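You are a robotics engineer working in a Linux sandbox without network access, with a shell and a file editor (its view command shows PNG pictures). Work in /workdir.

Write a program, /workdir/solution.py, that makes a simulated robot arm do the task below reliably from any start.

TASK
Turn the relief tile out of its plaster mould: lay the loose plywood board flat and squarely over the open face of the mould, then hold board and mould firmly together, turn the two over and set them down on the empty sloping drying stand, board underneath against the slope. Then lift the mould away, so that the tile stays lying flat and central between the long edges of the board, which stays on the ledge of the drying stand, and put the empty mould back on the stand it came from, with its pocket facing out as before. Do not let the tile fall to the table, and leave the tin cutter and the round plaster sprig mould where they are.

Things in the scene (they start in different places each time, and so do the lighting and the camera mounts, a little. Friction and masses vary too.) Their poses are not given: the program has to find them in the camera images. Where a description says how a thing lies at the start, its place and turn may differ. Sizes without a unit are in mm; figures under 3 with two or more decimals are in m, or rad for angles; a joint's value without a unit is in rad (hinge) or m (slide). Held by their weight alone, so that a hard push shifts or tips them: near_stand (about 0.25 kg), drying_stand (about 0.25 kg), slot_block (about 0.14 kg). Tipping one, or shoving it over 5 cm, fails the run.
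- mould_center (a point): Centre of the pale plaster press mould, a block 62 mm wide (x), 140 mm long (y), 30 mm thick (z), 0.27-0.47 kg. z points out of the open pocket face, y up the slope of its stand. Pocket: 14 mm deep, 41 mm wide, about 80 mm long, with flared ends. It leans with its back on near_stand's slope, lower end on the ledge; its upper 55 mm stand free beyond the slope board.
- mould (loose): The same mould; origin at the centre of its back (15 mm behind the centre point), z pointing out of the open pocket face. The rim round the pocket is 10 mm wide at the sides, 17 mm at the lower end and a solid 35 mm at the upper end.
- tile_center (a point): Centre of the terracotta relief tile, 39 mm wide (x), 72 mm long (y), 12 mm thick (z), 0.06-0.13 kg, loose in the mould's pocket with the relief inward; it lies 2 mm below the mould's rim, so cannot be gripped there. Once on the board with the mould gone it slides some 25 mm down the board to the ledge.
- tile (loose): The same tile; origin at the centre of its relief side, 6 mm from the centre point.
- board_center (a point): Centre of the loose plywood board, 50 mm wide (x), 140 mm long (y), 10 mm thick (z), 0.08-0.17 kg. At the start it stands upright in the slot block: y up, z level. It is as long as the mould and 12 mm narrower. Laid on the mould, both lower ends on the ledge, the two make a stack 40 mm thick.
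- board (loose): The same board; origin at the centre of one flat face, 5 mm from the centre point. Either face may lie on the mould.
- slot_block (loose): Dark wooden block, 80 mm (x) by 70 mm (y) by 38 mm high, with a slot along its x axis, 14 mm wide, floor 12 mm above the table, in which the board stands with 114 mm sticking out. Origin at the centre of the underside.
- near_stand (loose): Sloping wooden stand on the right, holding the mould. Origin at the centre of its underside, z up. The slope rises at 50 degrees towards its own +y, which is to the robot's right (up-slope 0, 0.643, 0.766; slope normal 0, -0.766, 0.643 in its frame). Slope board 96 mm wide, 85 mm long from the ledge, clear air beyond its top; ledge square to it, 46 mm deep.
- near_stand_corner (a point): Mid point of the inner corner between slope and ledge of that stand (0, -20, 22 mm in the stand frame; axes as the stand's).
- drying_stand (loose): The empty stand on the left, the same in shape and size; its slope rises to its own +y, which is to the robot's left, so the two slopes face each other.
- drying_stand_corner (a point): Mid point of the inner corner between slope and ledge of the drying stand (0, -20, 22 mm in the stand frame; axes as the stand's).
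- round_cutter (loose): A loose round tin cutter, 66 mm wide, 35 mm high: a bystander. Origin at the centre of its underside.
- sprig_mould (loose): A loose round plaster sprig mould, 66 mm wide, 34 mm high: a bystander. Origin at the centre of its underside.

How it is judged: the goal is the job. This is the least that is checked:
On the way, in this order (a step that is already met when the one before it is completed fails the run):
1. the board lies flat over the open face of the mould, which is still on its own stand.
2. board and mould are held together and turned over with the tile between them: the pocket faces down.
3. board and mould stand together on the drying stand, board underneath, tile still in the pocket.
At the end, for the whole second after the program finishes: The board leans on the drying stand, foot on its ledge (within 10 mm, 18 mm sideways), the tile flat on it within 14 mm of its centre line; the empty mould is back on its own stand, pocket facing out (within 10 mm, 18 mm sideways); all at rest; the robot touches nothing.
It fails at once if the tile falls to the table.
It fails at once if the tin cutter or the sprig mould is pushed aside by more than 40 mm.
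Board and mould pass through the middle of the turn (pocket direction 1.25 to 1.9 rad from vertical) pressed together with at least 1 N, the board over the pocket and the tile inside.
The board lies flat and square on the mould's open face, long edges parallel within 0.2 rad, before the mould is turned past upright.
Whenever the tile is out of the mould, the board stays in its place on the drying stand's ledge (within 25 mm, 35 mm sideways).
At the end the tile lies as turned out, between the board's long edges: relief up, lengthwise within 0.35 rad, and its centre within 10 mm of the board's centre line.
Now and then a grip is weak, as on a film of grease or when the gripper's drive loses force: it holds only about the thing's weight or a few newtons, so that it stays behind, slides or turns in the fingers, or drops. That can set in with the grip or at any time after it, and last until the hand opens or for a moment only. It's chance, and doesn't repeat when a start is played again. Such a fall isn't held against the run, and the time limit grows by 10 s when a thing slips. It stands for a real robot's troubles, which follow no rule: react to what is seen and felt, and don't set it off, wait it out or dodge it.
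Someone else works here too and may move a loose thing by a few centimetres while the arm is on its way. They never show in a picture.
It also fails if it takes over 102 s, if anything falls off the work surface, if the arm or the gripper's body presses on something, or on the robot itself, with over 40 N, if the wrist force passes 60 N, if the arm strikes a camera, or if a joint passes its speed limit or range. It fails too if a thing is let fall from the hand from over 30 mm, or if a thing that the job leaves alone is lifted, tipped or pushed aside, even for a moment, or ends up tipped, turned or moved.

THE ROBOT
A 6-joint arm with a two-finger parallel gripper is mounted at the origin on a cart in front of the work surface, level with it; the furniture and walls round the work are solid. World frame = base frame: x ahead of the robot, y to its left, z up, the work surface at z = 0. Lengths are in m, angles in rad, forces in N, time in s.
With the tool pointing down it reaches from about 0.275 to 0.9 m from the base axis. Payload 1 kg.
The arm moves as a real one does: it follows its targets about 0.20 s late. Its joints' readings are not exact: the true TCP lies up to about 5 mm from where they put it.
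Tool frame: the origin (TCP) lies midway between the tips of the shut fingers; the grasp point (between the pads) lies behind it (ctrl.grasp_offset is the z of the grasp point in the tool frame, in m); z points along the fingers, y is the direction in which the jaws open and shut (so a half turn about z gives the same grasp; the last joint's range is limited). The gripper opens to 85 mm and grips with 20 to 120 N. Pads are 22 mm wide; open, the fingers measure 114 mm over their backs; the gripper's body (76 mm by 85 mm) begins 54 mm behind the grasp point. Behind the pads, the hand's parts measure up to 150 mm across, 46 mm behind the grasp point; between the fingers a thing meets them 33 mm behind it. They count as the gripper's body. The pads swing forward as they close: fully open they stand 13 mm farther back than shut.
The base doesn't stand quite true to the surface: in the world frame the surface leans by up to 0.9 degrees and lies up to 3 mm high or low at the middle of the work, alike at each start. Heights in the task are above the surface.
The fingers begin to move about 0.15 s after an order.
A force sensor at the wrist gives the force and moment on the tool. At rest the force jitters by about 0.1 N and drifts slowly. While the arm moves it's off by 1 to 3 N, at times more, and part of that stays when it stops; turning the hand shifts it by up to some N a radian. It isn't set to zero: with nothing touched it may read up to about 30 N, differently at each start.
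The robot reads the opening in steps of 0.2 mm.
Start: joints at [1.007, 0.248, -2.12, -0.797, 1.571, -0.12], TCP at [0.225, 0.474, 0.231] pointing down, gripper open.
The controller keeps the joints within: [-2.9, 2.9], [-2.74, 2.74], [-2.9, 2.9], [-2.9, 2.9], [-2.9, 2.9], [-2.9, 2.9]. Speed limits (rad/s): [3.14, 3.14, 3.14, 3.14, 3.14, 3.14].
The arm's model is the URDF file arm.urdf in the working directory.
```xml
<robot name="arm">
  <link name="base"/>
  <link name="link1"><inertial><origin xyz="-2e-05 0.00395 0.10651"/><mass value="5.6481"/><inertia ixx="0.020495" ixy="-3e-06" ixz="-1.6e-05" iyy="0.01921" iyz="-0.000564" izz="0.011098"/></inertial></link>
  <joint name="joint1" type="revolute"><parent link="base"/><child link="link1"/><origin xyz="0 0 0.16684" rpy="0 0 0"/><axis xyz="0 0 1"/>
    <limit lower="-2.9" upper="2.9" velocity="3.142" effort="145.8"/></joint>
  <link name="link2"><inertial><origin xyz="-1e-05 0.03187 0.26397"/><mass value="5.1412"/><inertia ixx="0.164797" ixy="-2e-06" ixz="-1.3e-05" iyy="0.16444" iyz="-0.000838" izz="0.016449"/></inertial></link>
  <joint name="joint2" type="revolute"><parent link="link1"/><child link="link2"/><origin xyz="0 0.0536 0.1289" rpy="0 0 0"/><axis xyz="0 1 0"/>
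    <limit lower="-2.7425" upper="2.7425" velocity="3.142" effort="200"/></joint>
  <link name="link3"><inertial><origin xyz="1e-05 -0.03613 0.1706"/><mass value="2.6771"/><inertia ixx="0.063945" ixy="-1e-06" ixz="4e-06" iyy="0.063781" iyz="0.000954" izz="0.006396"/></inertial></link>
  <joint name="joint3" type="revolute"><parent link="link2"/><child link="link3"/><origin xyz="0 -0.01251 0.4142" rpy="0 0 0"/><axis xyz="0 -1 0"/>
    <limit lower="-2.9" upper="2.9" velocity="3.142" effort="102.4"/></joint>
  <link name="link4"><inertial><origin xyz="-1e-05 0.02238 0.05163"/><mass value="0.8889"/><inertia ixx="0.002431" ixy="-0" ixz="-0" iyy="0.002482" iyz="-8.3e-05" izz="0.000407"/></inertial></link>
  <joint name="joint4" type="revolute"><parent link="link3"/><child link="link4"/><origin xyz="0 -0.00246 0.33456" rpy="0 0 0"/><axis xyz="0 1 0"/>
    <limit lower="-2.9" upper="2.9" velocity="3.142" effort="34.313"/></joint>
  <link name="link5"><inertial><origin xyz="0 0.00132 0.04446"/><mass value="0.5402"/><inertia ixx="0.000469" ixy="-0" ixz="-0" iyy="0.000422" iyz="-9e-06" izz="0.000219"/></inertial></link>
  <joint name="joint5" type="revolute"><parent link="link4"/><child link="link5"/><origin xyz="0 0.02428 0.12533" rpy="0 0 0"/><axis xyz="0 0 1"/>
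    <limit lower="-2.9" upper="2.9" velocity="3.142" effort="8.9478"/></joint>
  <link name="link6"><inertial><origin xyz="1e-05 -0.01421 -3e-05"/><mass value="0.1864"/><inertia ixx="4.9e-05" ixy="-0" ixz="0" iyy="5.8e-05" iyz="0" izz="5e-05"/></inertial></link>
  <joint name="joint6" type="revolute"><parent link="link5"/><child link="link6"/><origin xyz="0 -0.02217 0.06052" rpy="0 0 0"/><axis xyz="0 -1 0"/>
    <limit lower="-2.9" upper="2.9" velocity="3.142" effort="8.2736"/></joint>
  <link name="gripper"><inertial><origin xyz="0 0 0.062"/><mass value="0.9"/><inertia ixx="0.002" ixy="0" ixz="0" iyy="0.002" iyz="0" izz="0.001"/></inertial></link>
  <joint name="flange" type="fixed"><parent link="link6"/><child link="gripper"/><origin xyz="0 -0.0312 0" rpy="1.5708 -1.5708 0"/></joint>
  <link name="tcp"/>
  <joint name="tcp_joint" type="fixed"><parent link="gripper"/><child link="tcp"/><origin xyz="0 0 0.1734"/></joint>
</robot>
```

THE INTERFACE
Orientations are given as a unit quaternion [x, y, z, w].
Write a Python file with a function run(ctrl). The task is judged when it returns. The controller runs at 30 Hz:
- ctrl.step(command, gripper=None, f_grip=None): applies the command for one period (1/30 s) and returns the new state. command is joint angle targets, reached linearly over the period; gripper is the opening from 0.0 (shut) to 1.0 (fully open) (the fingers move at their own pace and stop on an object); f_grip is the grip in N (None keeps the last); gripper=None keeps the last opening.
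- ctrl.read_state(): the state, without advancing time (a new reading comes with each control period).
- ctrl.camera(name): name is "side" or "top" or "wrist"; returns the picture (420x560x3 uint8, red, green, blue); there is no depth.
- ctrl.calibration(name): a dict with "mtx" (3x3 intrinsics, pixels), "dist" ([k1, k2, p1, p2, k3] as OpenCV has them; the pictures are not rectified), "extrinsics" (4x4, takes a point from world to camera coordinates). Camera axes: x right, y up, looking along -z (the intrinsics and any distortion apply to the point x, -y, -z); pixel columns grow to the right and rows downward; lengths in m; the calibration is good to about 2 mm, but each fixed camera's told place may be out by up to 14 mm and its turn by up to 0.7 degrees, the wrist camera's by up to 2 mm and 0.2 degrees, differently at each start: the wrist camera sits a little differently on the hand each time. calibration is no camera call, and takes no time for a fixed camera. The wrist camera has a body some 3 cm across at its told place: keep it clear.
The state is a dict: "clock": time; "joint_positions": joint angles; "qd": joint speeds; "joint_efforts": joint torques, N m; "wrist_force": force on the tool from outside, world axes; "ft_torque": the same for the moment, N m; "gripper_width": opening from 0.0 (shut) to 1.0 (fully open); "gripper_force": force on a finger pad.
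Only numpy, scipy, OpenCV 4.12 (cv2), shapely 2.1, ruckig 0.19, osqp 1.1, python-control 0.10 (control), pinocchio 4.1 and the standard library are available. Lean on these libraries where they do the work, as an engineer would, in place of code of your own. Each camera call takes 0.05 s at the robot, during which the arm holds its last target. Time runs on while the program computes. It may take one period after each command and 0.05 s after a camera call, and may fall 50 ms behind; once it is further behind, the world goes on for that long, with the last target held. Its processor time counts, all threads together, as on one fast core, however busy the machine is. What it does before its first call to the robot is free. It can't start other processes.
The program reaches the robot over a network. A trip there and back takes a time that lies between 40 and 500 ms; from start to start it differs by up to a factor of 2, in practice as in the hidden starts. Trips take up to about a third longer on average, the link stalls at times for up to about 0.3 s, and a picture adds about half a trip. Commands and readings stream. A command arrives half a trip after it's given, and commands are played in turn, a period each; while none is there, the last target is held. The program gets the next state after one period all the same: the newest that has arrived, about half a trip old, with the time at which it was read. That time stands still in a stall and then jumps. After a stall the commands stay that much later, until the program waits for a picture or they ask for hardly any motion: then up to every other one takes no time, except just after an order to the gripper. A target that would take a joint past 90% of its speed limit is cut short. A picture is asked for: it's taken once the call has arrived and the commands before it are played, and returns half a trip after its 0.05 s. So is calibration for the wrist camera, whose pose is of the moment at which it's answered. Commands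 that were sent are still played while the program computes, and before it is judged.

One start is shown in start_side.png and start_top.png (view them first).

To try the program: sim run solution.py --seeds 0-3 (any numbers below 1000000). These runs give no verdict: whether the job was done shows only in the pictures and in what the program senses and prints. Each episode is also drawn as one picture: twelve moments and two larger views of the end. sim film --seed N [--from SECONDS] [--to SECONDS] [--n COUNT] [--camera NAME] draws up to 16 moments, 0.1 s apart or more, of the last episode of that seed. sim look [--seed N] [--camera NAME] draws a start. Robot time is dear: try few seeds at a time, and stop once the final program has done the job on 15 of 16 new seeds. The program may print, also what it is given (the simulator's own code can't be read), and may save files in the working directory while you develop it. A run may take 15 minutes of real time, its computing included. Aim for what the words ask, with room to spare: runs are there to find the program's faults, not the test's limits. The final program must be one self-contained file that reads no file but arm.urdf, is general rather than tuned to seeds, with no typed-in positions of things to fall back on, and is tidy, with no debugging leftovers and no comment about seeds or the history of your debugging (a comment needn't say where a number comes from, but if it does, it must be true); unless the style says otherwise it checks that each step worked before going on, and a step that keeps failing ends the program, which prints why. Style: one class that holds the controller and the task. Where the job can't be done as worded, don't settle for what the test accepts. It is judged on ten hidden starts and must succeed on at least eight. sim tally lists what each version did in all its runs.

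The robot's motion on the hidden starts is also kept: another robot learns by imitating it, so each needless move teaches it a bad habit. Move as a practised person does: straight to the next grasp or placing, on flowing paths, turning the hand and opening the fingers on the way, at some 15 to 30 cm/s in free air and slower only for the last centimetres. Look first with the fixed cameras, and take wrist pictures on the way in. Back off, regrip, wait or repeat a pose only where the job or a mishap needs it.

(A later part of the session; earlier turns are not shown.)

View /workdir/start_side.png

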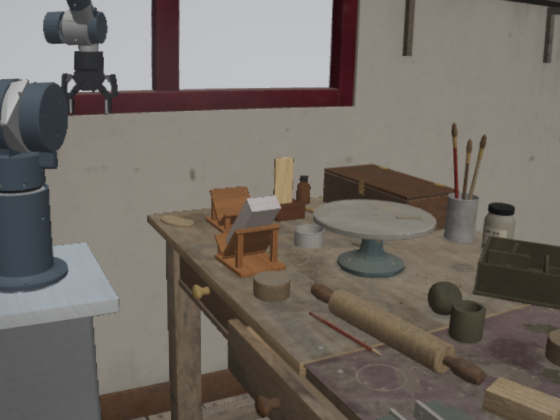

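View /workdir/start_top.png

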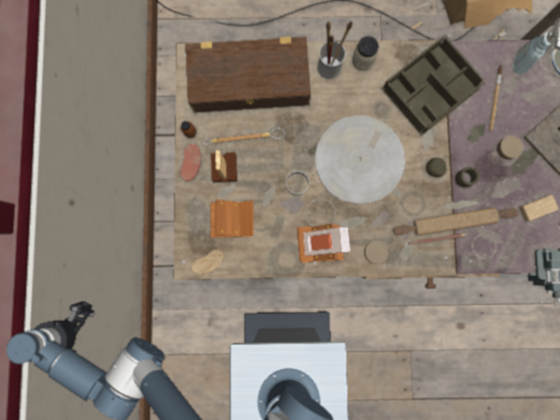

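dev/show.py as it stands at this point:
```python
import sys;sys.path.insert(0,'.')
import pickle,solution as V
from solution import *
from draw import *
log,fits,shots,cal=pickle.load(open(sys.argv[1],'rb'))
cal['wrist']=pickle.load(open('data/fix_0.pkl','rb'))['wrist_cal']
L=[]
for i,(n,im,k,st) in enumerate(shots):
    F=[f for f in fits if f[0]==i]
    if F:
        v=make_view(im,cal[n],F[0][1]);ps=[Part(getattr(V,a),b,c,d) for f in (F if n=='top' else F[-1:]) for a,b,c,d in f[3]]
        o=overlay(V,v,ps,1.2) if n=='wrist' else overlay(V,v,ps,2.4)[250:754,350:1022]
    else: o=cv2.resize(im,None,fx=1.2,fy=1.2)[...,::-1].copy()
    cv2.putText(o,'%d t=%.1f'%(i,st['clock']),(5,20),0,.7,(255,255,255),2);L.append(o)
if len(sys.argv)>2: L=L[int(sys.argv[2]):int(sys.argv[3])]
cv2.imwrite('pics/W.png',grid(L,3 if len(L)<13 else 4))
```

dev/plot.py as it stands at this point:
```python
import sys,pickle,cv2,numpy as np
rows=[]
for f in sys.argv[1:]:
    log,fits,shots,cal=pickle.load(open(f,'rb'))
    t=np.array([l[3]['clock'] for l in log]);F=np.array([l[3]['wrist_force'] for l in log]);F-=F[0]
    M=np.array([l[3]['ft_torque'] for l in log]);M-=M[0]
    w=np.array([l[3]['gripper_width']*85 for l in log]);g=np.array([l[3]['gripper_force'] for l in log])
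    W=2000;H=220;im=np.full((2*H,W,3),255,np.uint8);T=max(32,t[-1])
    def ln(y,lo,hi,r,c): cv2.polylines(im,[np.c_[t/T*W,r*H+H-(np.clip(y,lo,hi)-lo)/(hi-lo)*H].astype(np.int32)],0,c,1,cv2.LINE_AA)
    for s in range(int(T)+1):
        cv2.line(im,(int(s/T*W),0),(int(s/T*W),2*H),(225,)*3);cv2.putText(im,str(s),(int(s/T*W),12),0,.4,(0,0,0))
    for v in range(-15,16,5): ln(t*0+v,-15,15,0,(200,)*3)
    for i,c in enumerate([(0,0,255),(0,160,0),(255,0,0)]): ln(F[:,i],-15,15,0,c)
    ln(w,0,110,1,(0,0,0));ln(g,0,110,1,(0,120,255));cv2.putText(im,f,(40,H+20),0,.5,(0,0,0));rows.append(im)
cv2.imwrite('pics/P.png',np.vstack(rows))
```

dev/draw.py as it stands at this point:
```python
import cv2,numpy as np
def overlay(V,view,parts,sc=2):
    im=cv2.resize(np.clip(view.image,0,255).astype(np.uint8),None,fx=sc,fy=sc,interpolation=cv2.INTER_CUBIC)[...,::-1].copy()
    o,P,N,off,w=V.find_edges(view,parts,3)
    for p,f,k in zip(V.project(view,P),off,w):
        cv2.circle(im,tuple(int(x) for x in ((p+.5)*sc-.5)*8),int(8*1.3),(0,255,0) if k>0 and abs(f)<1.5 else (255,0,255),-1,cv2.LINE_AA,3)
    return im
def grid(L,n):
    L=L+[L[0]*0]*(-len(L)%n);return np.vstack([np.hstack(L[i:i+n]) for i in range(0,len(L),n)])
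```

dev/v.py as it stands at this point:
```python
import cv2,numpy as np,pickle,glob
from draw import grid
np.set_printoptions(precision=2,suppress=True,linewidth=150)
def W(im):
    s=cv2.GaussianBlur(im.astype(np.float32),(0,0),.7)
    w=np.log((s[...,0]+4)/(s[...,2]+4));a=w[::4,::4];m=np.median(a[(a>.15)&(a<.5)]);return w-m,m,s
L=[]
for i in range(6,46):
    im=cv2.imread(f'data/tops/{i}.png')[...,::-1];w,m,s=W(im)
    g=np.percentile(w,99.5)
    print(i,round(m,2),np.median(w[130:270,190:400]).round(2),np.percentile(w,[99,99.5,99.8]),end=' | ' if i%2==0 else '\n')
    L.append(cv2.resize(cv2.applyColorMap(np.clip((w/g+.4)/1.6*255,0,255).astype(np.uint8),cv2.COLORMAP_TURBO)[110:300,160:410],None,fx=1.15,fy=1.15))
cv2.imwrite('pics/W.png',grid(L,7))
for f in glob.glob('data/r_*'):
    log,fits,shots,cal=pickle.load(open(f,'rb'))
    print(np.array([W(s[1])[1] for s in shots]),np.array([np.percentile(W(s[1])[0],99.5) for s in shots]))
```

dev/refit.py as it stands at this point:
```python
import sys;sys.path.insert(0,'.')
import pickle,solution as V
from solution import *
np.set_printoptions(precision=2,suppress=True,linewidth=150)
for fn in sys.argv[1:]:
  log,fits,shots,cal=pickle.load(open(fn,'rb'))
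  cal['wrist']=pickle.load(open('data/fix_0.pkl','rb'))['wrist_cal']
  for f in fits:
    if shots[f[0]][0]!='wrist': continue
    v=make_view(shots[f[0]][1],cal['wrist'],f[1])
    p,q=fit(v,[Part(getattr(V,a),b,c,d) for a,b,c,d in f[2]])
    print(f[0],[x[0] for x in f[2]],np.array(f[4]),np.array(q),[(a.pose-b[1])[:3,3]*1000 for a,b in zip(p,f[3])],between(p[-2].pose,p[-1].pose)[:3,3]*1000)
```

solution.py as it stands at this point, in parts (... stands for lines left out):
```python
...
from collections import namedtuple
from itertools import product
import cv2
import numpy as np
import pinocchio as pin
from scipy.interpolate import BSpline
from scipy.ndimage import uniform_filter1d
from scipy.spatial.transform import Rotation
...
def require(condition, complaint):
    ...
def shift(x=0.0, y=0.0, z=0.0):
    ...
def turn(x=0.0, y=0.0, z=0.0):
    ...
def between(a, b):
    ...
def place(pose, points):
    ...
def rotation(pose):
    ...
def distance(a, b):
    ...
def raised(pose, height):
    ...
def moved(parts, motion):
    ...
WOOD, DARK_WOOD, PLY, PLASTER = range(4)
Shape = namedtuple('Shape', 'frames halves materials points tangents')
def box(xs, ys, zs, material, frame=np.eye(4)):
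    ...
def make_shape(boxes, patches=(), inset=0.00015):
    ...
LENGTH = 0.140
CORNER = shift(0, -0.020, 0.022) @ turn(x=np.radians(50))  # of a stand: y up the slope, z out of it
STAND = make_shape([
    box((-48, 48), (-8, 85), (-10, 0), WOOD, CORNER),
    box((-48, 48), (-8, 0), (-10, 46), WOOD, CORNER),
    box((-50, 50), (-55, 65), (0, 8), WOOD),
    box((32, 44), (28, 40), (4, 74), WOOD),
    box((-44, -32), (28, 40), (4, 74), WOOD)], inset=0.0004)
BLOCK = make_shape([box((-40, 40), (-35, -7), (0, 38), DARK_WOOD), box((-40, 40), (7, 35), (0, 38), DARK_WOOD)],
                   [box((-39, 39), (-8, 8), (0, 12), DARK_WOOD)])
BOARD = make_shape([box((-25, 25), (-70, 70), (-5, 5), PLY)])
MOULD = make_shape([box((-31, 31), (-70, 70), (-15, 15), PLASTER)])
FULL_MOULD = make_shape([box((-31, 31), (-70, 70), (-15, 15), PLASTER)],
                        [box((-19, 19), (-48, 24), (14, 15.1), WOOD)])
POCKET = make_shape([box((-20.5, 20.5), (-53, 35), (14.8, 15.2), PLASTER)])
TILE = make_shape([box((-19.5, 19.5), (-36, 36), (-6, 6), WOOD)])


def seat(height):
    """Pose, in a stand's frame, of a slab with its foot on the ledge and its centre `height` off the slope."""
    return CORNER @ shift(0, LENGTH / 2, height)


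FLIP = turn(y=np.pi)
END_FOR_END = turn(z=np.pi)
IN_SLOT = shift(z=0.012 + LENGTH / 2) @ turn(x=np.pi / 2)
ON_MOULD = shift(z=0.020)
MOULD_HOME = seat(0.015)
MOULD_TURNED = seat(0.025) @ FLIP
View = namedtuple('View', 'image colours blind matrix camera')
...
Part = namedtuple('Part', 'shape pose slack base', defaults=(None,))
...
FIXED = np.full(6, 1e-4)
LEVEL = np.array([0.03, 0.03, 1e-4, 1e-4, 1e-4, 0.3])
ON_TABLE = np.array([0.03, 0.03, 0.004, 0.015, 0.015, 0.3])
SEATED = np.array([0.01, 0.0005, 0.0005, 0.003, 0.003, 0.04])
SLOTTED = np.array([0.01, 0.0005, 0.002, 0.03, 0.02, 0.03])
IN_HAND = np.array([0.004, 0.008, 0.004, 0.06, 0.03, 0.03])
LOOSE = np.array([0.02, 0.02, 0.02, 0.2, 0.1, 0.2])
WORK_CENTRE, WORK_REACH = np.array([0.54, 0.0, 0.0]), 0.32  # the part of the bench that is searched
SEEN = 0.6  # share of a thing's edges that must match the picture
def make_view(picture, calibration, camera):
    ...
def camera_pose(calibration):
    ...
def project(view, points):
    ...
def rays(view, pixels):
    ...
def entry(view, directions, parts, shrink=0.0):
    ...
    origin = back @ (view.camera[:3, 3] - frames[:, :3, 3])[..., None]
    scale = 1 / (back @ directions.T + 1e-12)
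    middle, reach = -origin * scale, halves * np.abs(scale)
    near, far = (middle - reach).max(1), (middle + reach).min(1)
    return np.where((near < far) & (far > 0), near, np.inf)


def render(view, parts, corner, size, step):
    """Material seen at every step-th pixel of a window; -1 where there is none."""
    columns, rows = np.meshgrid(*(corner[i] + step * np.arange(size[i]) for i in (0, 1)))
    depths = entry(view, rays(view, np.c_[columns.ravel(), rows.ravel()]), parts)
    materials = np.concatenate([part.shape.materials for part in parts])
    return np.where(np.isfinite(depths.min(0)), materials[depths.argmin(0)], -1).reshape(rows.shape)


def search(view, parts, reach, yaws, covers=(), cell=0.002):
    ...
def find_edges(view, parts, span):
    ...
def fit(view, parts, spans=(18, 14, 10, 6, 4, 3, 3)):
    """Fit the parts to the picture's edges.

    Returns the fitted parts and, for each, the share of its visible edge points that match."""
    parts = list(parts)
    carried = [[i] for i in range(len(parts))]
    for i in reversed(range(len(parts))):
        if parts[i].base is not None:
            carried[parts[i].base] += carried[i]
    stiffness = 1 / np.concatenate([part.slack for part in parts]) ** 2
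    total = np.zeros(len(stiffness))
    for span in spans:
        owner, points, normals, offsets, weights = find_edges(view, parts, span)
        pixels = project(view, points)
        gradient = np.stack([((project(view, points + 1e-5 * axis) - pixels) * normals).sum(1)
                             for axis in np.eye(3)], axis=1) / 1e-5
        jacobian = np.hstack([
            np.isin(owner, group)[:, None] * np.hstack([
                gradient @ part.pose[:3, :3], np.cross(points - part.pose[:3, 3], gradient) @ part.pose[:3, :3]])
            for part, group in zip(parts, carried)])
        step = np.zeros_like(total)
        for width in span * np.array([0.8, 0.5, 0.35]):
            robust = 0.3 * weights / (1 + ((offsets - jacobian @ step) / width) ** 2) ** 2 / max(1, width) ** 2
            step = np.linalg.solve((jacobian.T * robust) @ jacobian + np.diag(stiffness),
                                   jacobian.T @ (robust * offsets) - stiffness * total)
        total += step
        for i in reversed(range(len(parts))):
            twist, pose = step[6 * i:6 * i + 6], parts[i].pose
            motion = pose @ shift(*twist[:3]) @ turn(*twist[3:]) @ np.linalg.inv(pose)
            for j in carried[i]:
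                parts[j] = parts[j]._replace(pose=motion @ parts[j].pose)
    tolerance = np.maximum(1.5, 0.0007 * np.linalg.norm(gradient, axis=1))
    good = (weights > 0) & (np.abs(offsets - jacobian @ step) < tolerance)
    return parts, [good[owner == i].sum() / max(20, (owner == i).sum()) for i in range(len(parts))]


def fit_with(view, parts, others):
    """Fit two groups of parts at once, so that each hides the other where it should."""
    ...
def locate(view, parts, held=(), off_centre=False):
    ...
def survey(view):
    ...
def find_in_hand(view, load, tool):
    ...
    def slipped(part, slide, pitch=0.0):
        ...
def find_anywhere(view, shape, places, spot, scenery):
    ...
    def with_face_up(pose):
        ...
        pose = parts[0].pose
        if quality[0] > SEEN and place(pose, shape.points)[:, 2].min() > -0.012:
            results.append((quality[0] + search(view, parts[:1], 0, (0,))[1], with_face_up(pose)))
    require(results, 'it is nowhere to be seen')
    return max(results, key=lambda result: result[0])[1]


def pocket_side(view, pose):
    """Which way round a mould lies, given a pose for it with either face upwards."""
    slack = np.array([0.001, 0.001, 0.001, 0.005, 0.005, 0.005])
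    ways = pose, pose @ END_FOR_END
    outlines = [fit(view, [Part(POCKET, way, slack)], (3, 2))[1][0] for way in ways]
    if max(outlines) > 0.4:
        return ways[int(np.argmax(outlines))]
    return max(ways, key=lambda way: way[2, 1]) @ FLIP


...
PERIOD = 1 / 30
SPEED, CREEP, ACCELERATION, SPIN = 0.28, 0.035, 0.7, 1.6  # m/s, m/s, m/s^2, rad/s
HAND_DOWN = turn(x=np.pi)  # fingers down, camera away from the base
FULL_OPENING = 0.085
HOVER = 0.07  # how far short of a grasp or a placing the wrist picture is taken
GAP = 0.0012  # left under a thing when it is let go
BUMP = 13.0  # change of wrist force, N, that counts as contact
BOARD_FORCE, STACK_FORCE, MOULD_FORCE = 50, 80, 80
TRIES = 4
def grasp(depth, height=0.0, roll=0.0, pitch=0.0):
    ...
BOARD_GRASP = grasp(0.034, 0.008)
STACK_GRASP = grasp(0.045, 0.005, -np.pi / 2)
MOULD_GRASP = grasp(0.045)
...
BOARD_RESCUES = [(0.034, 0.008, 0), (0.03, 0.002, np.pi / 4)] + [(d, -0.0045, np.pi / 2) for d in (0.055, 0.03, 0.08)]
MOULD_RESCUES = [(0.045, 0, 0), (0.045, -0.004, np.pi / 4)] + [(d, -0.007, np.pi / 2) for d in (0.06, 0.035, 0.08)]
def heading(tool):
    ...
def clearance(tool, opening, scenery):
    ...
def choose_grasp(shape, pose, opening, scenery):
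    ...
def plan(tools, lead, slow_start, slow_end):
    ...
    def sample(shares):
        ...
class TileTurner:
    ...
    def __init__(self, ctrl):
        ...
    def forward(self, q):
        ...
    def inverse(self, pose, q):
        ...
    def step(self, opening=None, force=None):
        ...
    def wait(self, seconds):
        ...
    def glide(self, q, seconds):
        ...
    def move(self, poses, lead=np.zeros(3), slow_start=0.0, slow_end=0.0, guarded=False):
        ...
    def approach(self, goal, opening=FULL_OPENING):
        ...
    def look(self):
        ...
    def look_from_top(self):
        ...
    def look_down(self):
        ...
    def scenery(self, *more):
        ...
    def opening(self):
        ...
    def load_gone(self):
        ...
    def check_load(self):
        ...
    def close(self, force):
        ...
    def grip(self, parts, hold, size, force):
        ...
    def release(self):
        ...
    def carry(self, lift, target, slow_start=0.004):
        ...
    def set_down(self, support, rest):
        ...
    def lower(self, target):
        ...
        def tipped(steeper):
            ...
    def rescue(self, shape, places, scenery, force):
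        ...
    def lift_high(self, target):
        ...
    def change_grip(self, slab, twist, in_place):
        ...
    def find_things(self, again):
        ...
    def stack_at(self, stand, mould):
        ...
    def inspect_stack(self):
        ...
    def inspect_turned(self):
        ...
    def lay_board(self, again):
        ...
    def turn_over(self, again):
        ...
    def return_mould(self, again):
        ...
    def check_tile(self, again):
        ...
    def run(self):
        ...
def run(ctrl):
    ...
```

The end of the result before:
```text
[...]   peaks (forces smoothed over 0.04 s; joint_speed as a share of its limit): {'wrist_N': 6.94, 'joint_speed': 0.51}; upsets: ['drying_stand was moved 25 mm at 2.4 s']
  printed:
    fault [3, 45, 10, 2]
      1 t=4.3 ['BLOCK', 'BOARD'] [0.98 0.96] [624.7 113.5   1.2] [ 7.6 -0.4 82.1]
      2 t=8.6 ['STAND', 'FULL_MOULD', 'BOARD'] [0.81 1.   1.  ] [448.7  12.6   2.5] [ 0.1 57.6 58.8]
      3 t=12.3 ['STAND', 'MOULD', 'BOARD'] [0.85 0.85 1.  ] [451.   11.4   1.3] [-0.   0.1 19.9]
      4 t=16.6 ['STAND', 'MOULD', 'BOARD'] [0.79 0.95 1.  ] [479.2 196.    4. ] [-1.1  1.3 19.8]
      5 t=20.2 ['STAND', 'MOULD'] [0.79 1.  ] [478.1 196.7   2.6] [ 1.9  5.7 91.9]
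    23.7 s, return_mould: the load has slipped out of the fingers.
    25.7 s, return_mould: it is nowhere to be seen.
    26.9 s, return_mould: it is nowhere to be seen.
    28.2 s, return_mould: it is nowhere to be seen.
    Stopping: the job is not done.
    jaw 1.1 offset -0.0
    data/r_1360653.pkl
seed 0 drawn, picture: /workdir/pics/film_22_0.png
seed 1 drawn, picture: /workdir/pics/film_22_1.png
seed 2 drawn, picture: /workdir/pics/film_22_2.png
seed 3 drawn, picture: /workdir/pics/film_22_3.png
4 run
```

```bash
cd /workdir; python dev/show.py data/r_1360653.pkl 5 8; cp pics/W.png pics/W3.png;  python dev/show.py data/r_1331520.pkl 2 8; python dev/plot.py data/r_1331520.pkl
```

View /workdir/pics/W.png

View /workdir/pics/W3.png

View /workdir/pics/film_22_0.png

View /workdir/pics/P.png

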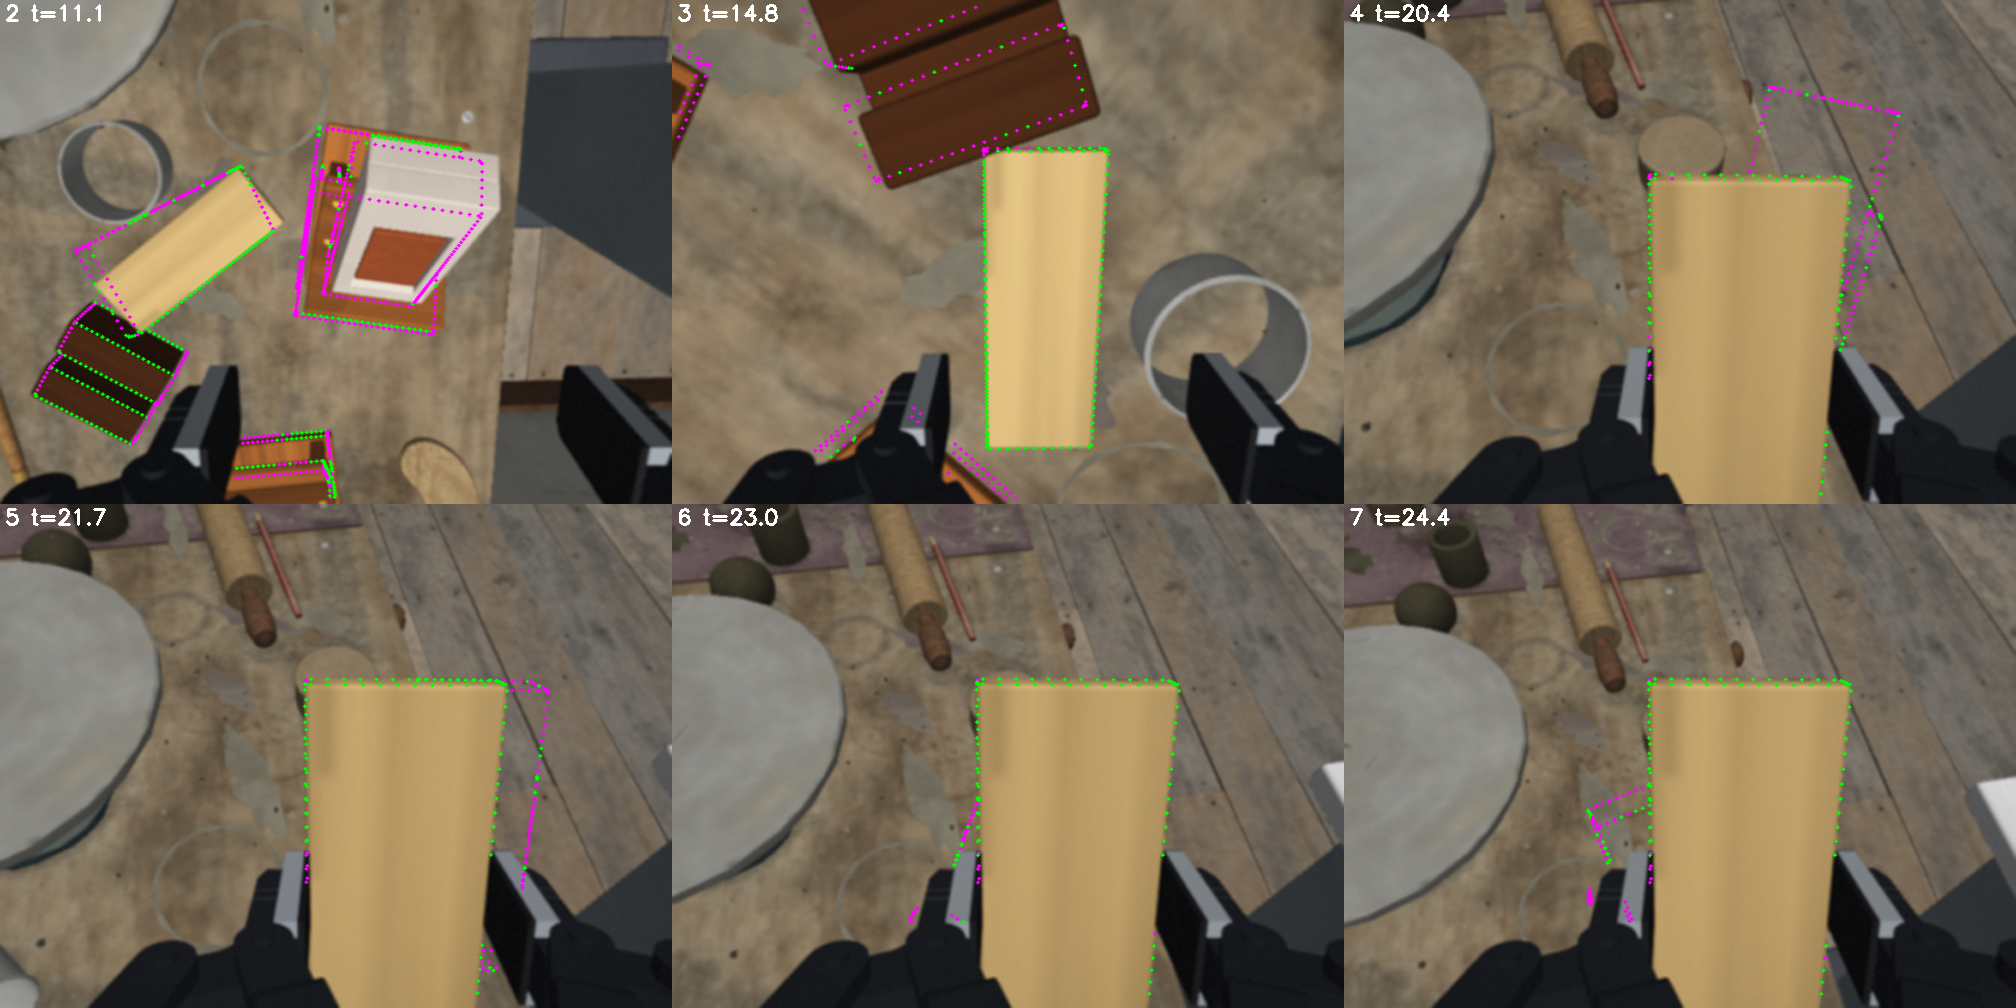

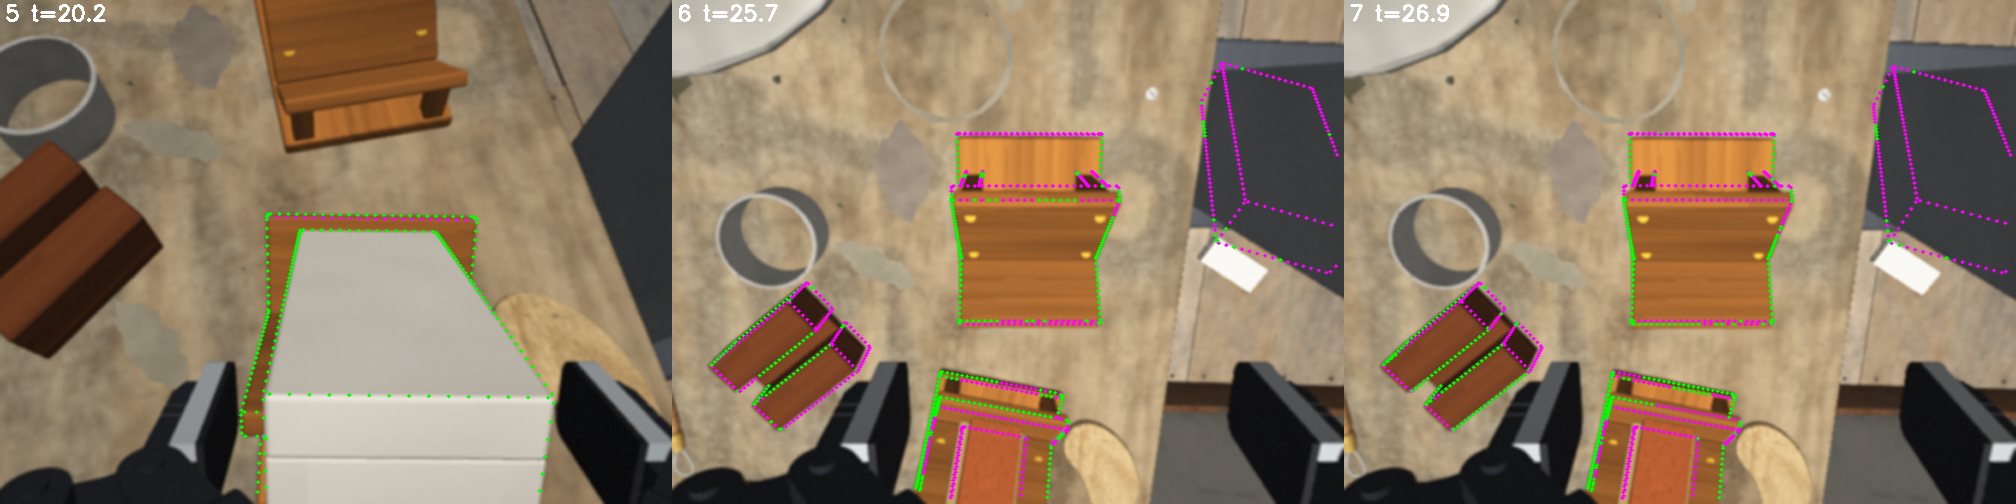

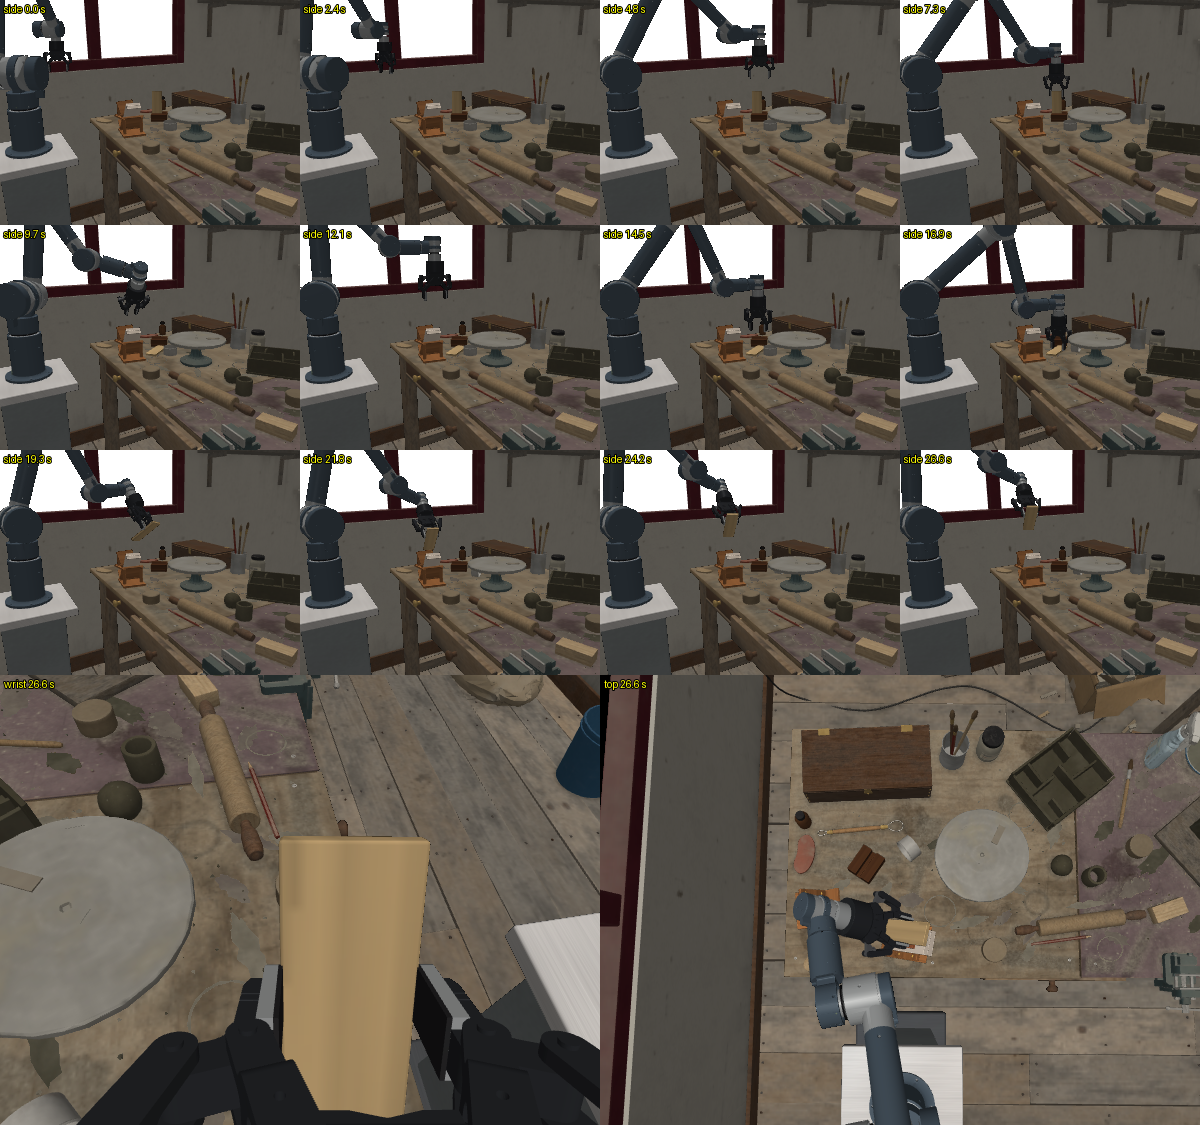

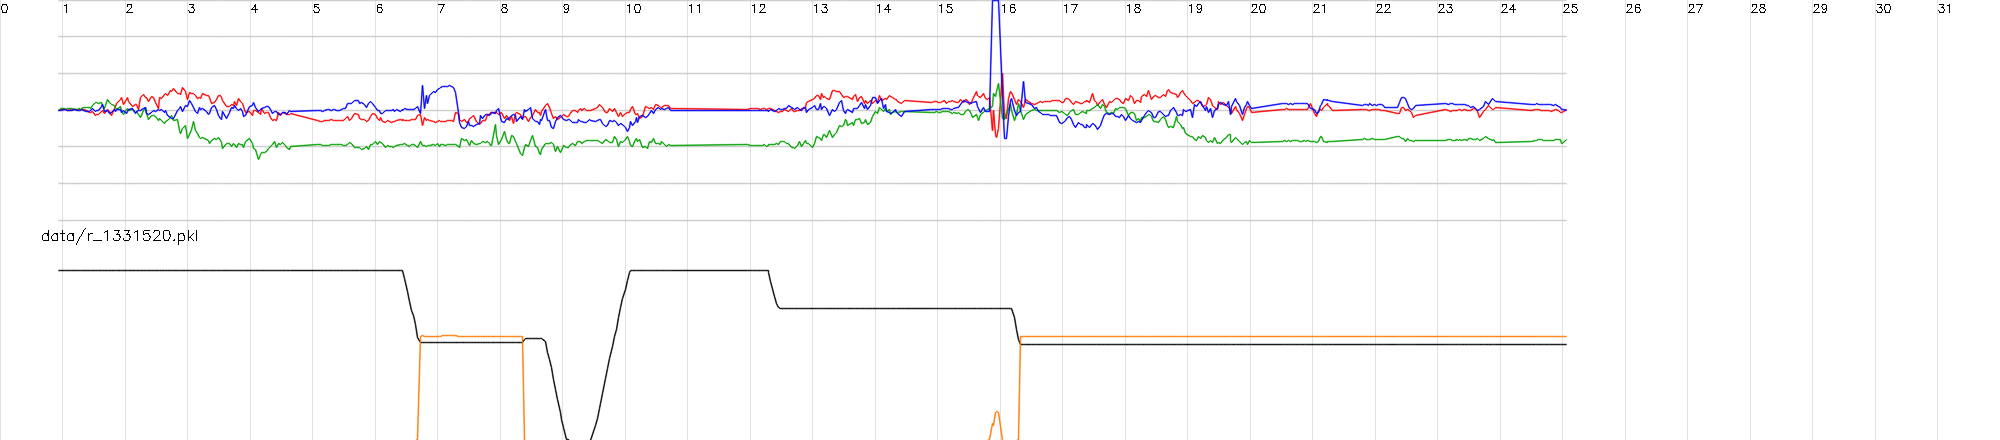

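```bash
cd /workdir; python - <<'E'
s=open('dev/vision.py').read()
s=s.replace('''    good = (weights > 0) & (np.abs(offsets - jacobian @ step) < tolerance)
    return parts, [good[owner == i].sum() / max(20, (owner == i).sum()) for i in range(len(parts))]
''','''    good = (weights > 0) & (np.abs(offsets - jacobian @ step) < tolerance)
    numbers = [i for i, part in enumerate(parts) for _ in part.shape.frames]
    left, right = (nearest(view, pixels + side * normals, parts, numbers) for side in (-2.5, 2.5))
    counts = np.where(left != right, 1.0, 0.2)  # edges within a thing's outline may not show in flat light
    return parts, [(good * counts)[owner == i].sum() / max(15, counts[owner == i].sum()) for i in range(len(parts))]
''')
s=s.replace('''def render(view''','''def nearest(view, pixels, parts, labels):
    """Label of the box seen at each pixel; -1 where there is none."""
    depths = entry(view, rays(view, pixels), parts)
    return np.where(np.isfinite(depths.min(0)), np.asarray(labels)[depths.argmin(0)], -1)


def render(view''')
s=s.replace('''    depths = entry(view, rays(view, np.c_[columns.ravel(), rows.ravel()]), parts)
    materials = np.concatenate([part.shape.materials for part in parts])
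    return np.where(np.isfinite(depths.min(0)), materials[depths.argmin(0)], -1).reshape(rows.shape)''','''    materials = np.concatenate([part.shape.materials for part in parts])
    return nearest(view, np.c_[columns.ravel(), rows.ravel()], parts, materials).reshape(rows.shape)''')
s=s.replace('''

def seat(height)''','''ROUND = make_shape([box((-33, 33), (-14, 14), (0, 35), PLASTER, turn(z=i * np.pi / 4)) for i in range(4)])


def seat(height)''').replace("WOOD)])\n\nROUND","WOOD)])\nROUND")
s=s.replace('''def pocket_side(''','''def find_round_things(view, spot):
    """The tin cutter and the sprig mould, where they are near a spot, by their circular rims."""
    grid = np.stack([*np.mgrid[-0.2:0.2:0.001, -0.2:0.2:0.001], np.full((400, 400), 0.035)], axis=2) + [*spot[:2], 0]
    plan_view = cv2.remap(view.image, project(view, grid).astype(np.float32), None, cv2.INTER_LINEAR).sum(2)
    slope = cv2.Sobel(plan_view, -1, 1, 0) + 1j * cv2.Sobel(plan_view, -1, 0, 1)
    edges = slope ** 2 / (np.abs(slope) ** 2 + 60 ** 2)  # doubled angle, so light and dark sides count alike
    rows, columns = np.mgrid[-36:37, -36:37]
    ring = np.exp(2j * np.arctan2(rows, columns)) * (np.abs(np.hypot(rows, columns) - 32.7) < 1.3)
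    rating = sum(cv2.filter2D(part(edges), -1, part(ring)) for part in (np.real, np.imag)) / np.abs(ring).sum()
    peaks = (rating > 0.3) & (rating == cv2.dilate(rating, np.ones((31, 31))))
    return [Part(ROUND, shift(x, y), FIXED) for x, y, _ in grid[peaks]]


def pocket_side(''')
open('dev/vision.py','w').write(s)
E
cat dev/vision.py dev/task.py > solution.py
cat > dev/refit.py <<'E'
import sys;sys.path.insert(0,'.')
import pickle,glob,solution as V
from solution import *
np.set_printoptions(precision=2,suppress=True,linewidth=200)
for fn in sorted(glob.glob('data/r_*')):
  log,fits,shots,cal=pickle.load(open(fn,'rb'))
  cal['wrist']=pickle.load(open('data/fix_0.pkl','rb'))['wrist_cal'];out=[]
  for i in range(1,len(shots)):
    F=[f for f in fits if f[0]==i]
    if not F: continue
    f=F[-1];v=make_view(shots[i][1],cal[shots[i][0]],f[1])
    p,q=fit(v,[Part(getattr(V,a),b,c,d) for a,b,c,d in f[3]],(3,3));out.append(str(np.array(q)))
  print(fn[-11:-4],*out)
E
python dev/refit.py
cat > dev/v.py <<'E'
import sys;sys.path.insert(0,'.')
import pickle,glob,solution as V
from solution import *
from draw import *
L=[]
wc=pickle.load(open('data/fix_0.pkl','rb'))['wrist_cal']
for k,i in (('1331520',2),('1360653',6),('1334220',2),('1359910',4),('1323810',1),('1362368',1),('1360751',1),('1342123',3),('1354856',4)):
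    log,fits,shots,cal=pickle.load(open(f'data/r_{k}.pkl','rb'));f=[f for f in fits if f[0]==i][0]
    v=make_view(shots[i][1],wc,f[1]);c=f[1];spot=c[:3,3]-c[:3,2]*c[2,3]/c[2,2]
    R=find_round_things(v,spot);print(k,[r.pose[:2,3].round(3) for r in R])
    L.append(overlay(V,v,R,1) if R else shots[i][1][...,::-1])
cv2.imwrite('pics/W.png',grid(L,3))
E
python dev/v.py
python - <<'E'
import pickle,glob,numpy as np
for fn in sorted(glob.glob('/workdir/data/r_*')):
    log=pickle.load(open(fn,'rb'))[0];g=np.array([l[3]['gripper_force'] for l in log]);t=[l[3]['clock'] for l in log]
    print(fn[-11:-4],[(t[i+1],round(g[i+1])) for i in np.where(np.diff(g)<-10)[0]])
E
```

View /workdir/pics/W.png

```text
1312753 [0.95 0.97] [0.96 1.   0.97] [0.9  0.79 1.  ] [0.97 0.98 0.98] [0.95 0.   1.  ] [0.94 0.96] [0.93 0.98]
1323810 [0.96 0.96] [0.98 1.   1.  ] [0.86 1.   1.  ] [0.97 0.89 0.98] [0.93 1.  ] [0.97 0.98] [0.71 0.97] [0.92 0.97 0.98]
1331520 [1.   0.86] [0.48 0.23 0.48 0.43 0.05] [0.92 0.05 0.01 0.16 0.  ] [0.33 0.14 0.94] [0.22 0.34 0.93] [0.28 0.44 0.91] [0.   0.31 0.91]
1334220 [0.94 0.98] [0.63 0.   0.24 0.84 0.  ] [0.68 0.   0.15 0.78 0.  ] [0.94 1.   1.  ] [0.83 0.83 1.  ] [0.95 1.   1.  ] [0.93 1.  ] [0.98 1.  ] [0.93 0.95] [0.99 0.98 0.98]
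1342123 [1.   0.97] [0.95 1.   0.92] [0.89 0.78 1.  ] [0.91 0.92 1.  ] [0.95 1.  ] [0.96 0.99] [0.94 0.98] [0.92 1.   0.96]
1344934 [0.99 0.97] [0.94 1.   0.99] [0.94 1.   1.  ] [0.97 0.99 1.  ] [0.95 0.   1.  ] [0.98 0.92] [0.95 0.95]
1354856 [0.27 0.32] [0.96 1.   0.06] [0.91 0.75 0.35] [0.93 0.97 0.59] [0.47 0.   1.  ] [0.92 0.98] [0.93 0.97]
1359910 [0.98 0.86] [0.93 1.   1.  ] [0.89 0.84 1.  ] [0.95 0.96 0.98] [0.95 0.79 1.  ] [0.97 0.92 1.  ] [0.95 0.99] [0.97 0.99] [0.91 0.97] [0.89 0.93 0.99]
1360653 [0.98 0.97] [0.94 0.98 1.  ] [0.92 0.86 1.  ] [0.86 0.95 1.  ] [0.94 1.  ] [0.13 0.49 0.77 0.36 0.02] [0.14 0.52 0.75 0.52 0.  ] [0.13 0.5  0.75 0.52 0.02]
1360751 [0.96 0.95] [0.99 1.   0.95] [0.92 1.   1.  ] [0.97 1.   1.  ] [0.94 1.  ] [0.94 1.  ] [0.95 0.95] [0.9  0.9  0.96]
1362368 [0.99 0.98] [0.96 1.   1.  ] [0.9  0.79 1.  ] [0.91 0.98 0.96] [0.65 1.  ] [0.98 0.99] [0.95 0.98] [0.96 0.83 0.98]
1331520 [array([0.315, 0.189]), array([ 0.386, -0.036]), array([0.398, 0.192]), array([ 0.412, -0.04 ]), array([ 0.422, -0.003]), array([0.43 , 0.021]), array([0.519, 0.181]), array([ 0.609, -0.054]), array([0.635, 0.076])]
1360653 [array([ 0.469, -0.039]), array([ 0.514, -0.1  ]), array([0.601, 0.215]), array([0.628, 0.02 ])]
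1334220 [array([0.508, 0.049]), array([0.651, 0.264]), array([0.697, 0.264]), array([0.709, 0.325]), array([0.82 , 0.263])]
1359910 [array([ 0.289, -0.322]), array([0.292, 0.018]), array([ 0.382, -0.287]), array([ 0.412, -0.169]), array([ 0.412, -0.024]), array([ 0.452, -0.121])]
1323810 [array([0.621, 0.166]), array([0.656, 0.269]), array([0.777, 0.274])]
1362368 [array([0.467, 0.388]), array([0.59 , 0.209]), array([0.622, 0.265]), array([0.66 , 0.265])]
1360751 [array([0.529, 0.089]), array([0.592, 0.084]), array([0.621, 0.019]), array([0.621, 0.081]), array([0.664, 0.256]), array([0.755, 0.015])]
1342123 [array([0.221, 0.204]), array([ 0.39 , -0.057]), array([0.441, 0.015]), array([ 0.457, -0.044]), array([0.508, 0.176])]
1354856 [array([0.362, 0.066]), array([0.406, 0.208]), array([0.414, 0.062]), array([ 0.453, -0.016]), array([0.453, 0.168]), array([0.456, 0.247]), array([ 0.528, -0.068]), array([0.563, 0.15 ]), array([0.566, 0.215]), array([ 0.617, -0.023])]
1312753 [(10.825, 0), (18.7333, 2), (26.4417, 0)]
1323810 [(10.3583, 23), (10.3917, 0), (18.425, 1), (26.325, 0)]
1331520 [(8.3917, 0), (16.0417, 0)]
1334220 [(6.8667, 22), (6.9167, 0), (18.1333, 24), (18.1583, 0), (26.0917, 1), (33.7917, 0)]
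1342123 [(9.7, 21), (9.7417, 0), (17.2833, 33), (17.3167, 1), (24.6833, 36), (24.7167, 0)]
1344934 [(10.2417, 20), (10.2667, 0), (17.6667, 1), (24.925, 0)]
1354856 [(21.5, 1), (29.6, 0)]
1359910 [(10.8583, 0), (14.5667, 33), (14.6083, 0), (26.35, 33), (26.3667, 1), (34.95, 0)]
1360653 [(10.0583, 0), (18.1, 33), (18.1333, 2), (22.9583, 0)]
1360751 [(10.625, 0), (19.0917, 1), (27.2833, 0)]
1362368 [(10.6167, 0), (18.4083, 1), (26.15, 0)]
```

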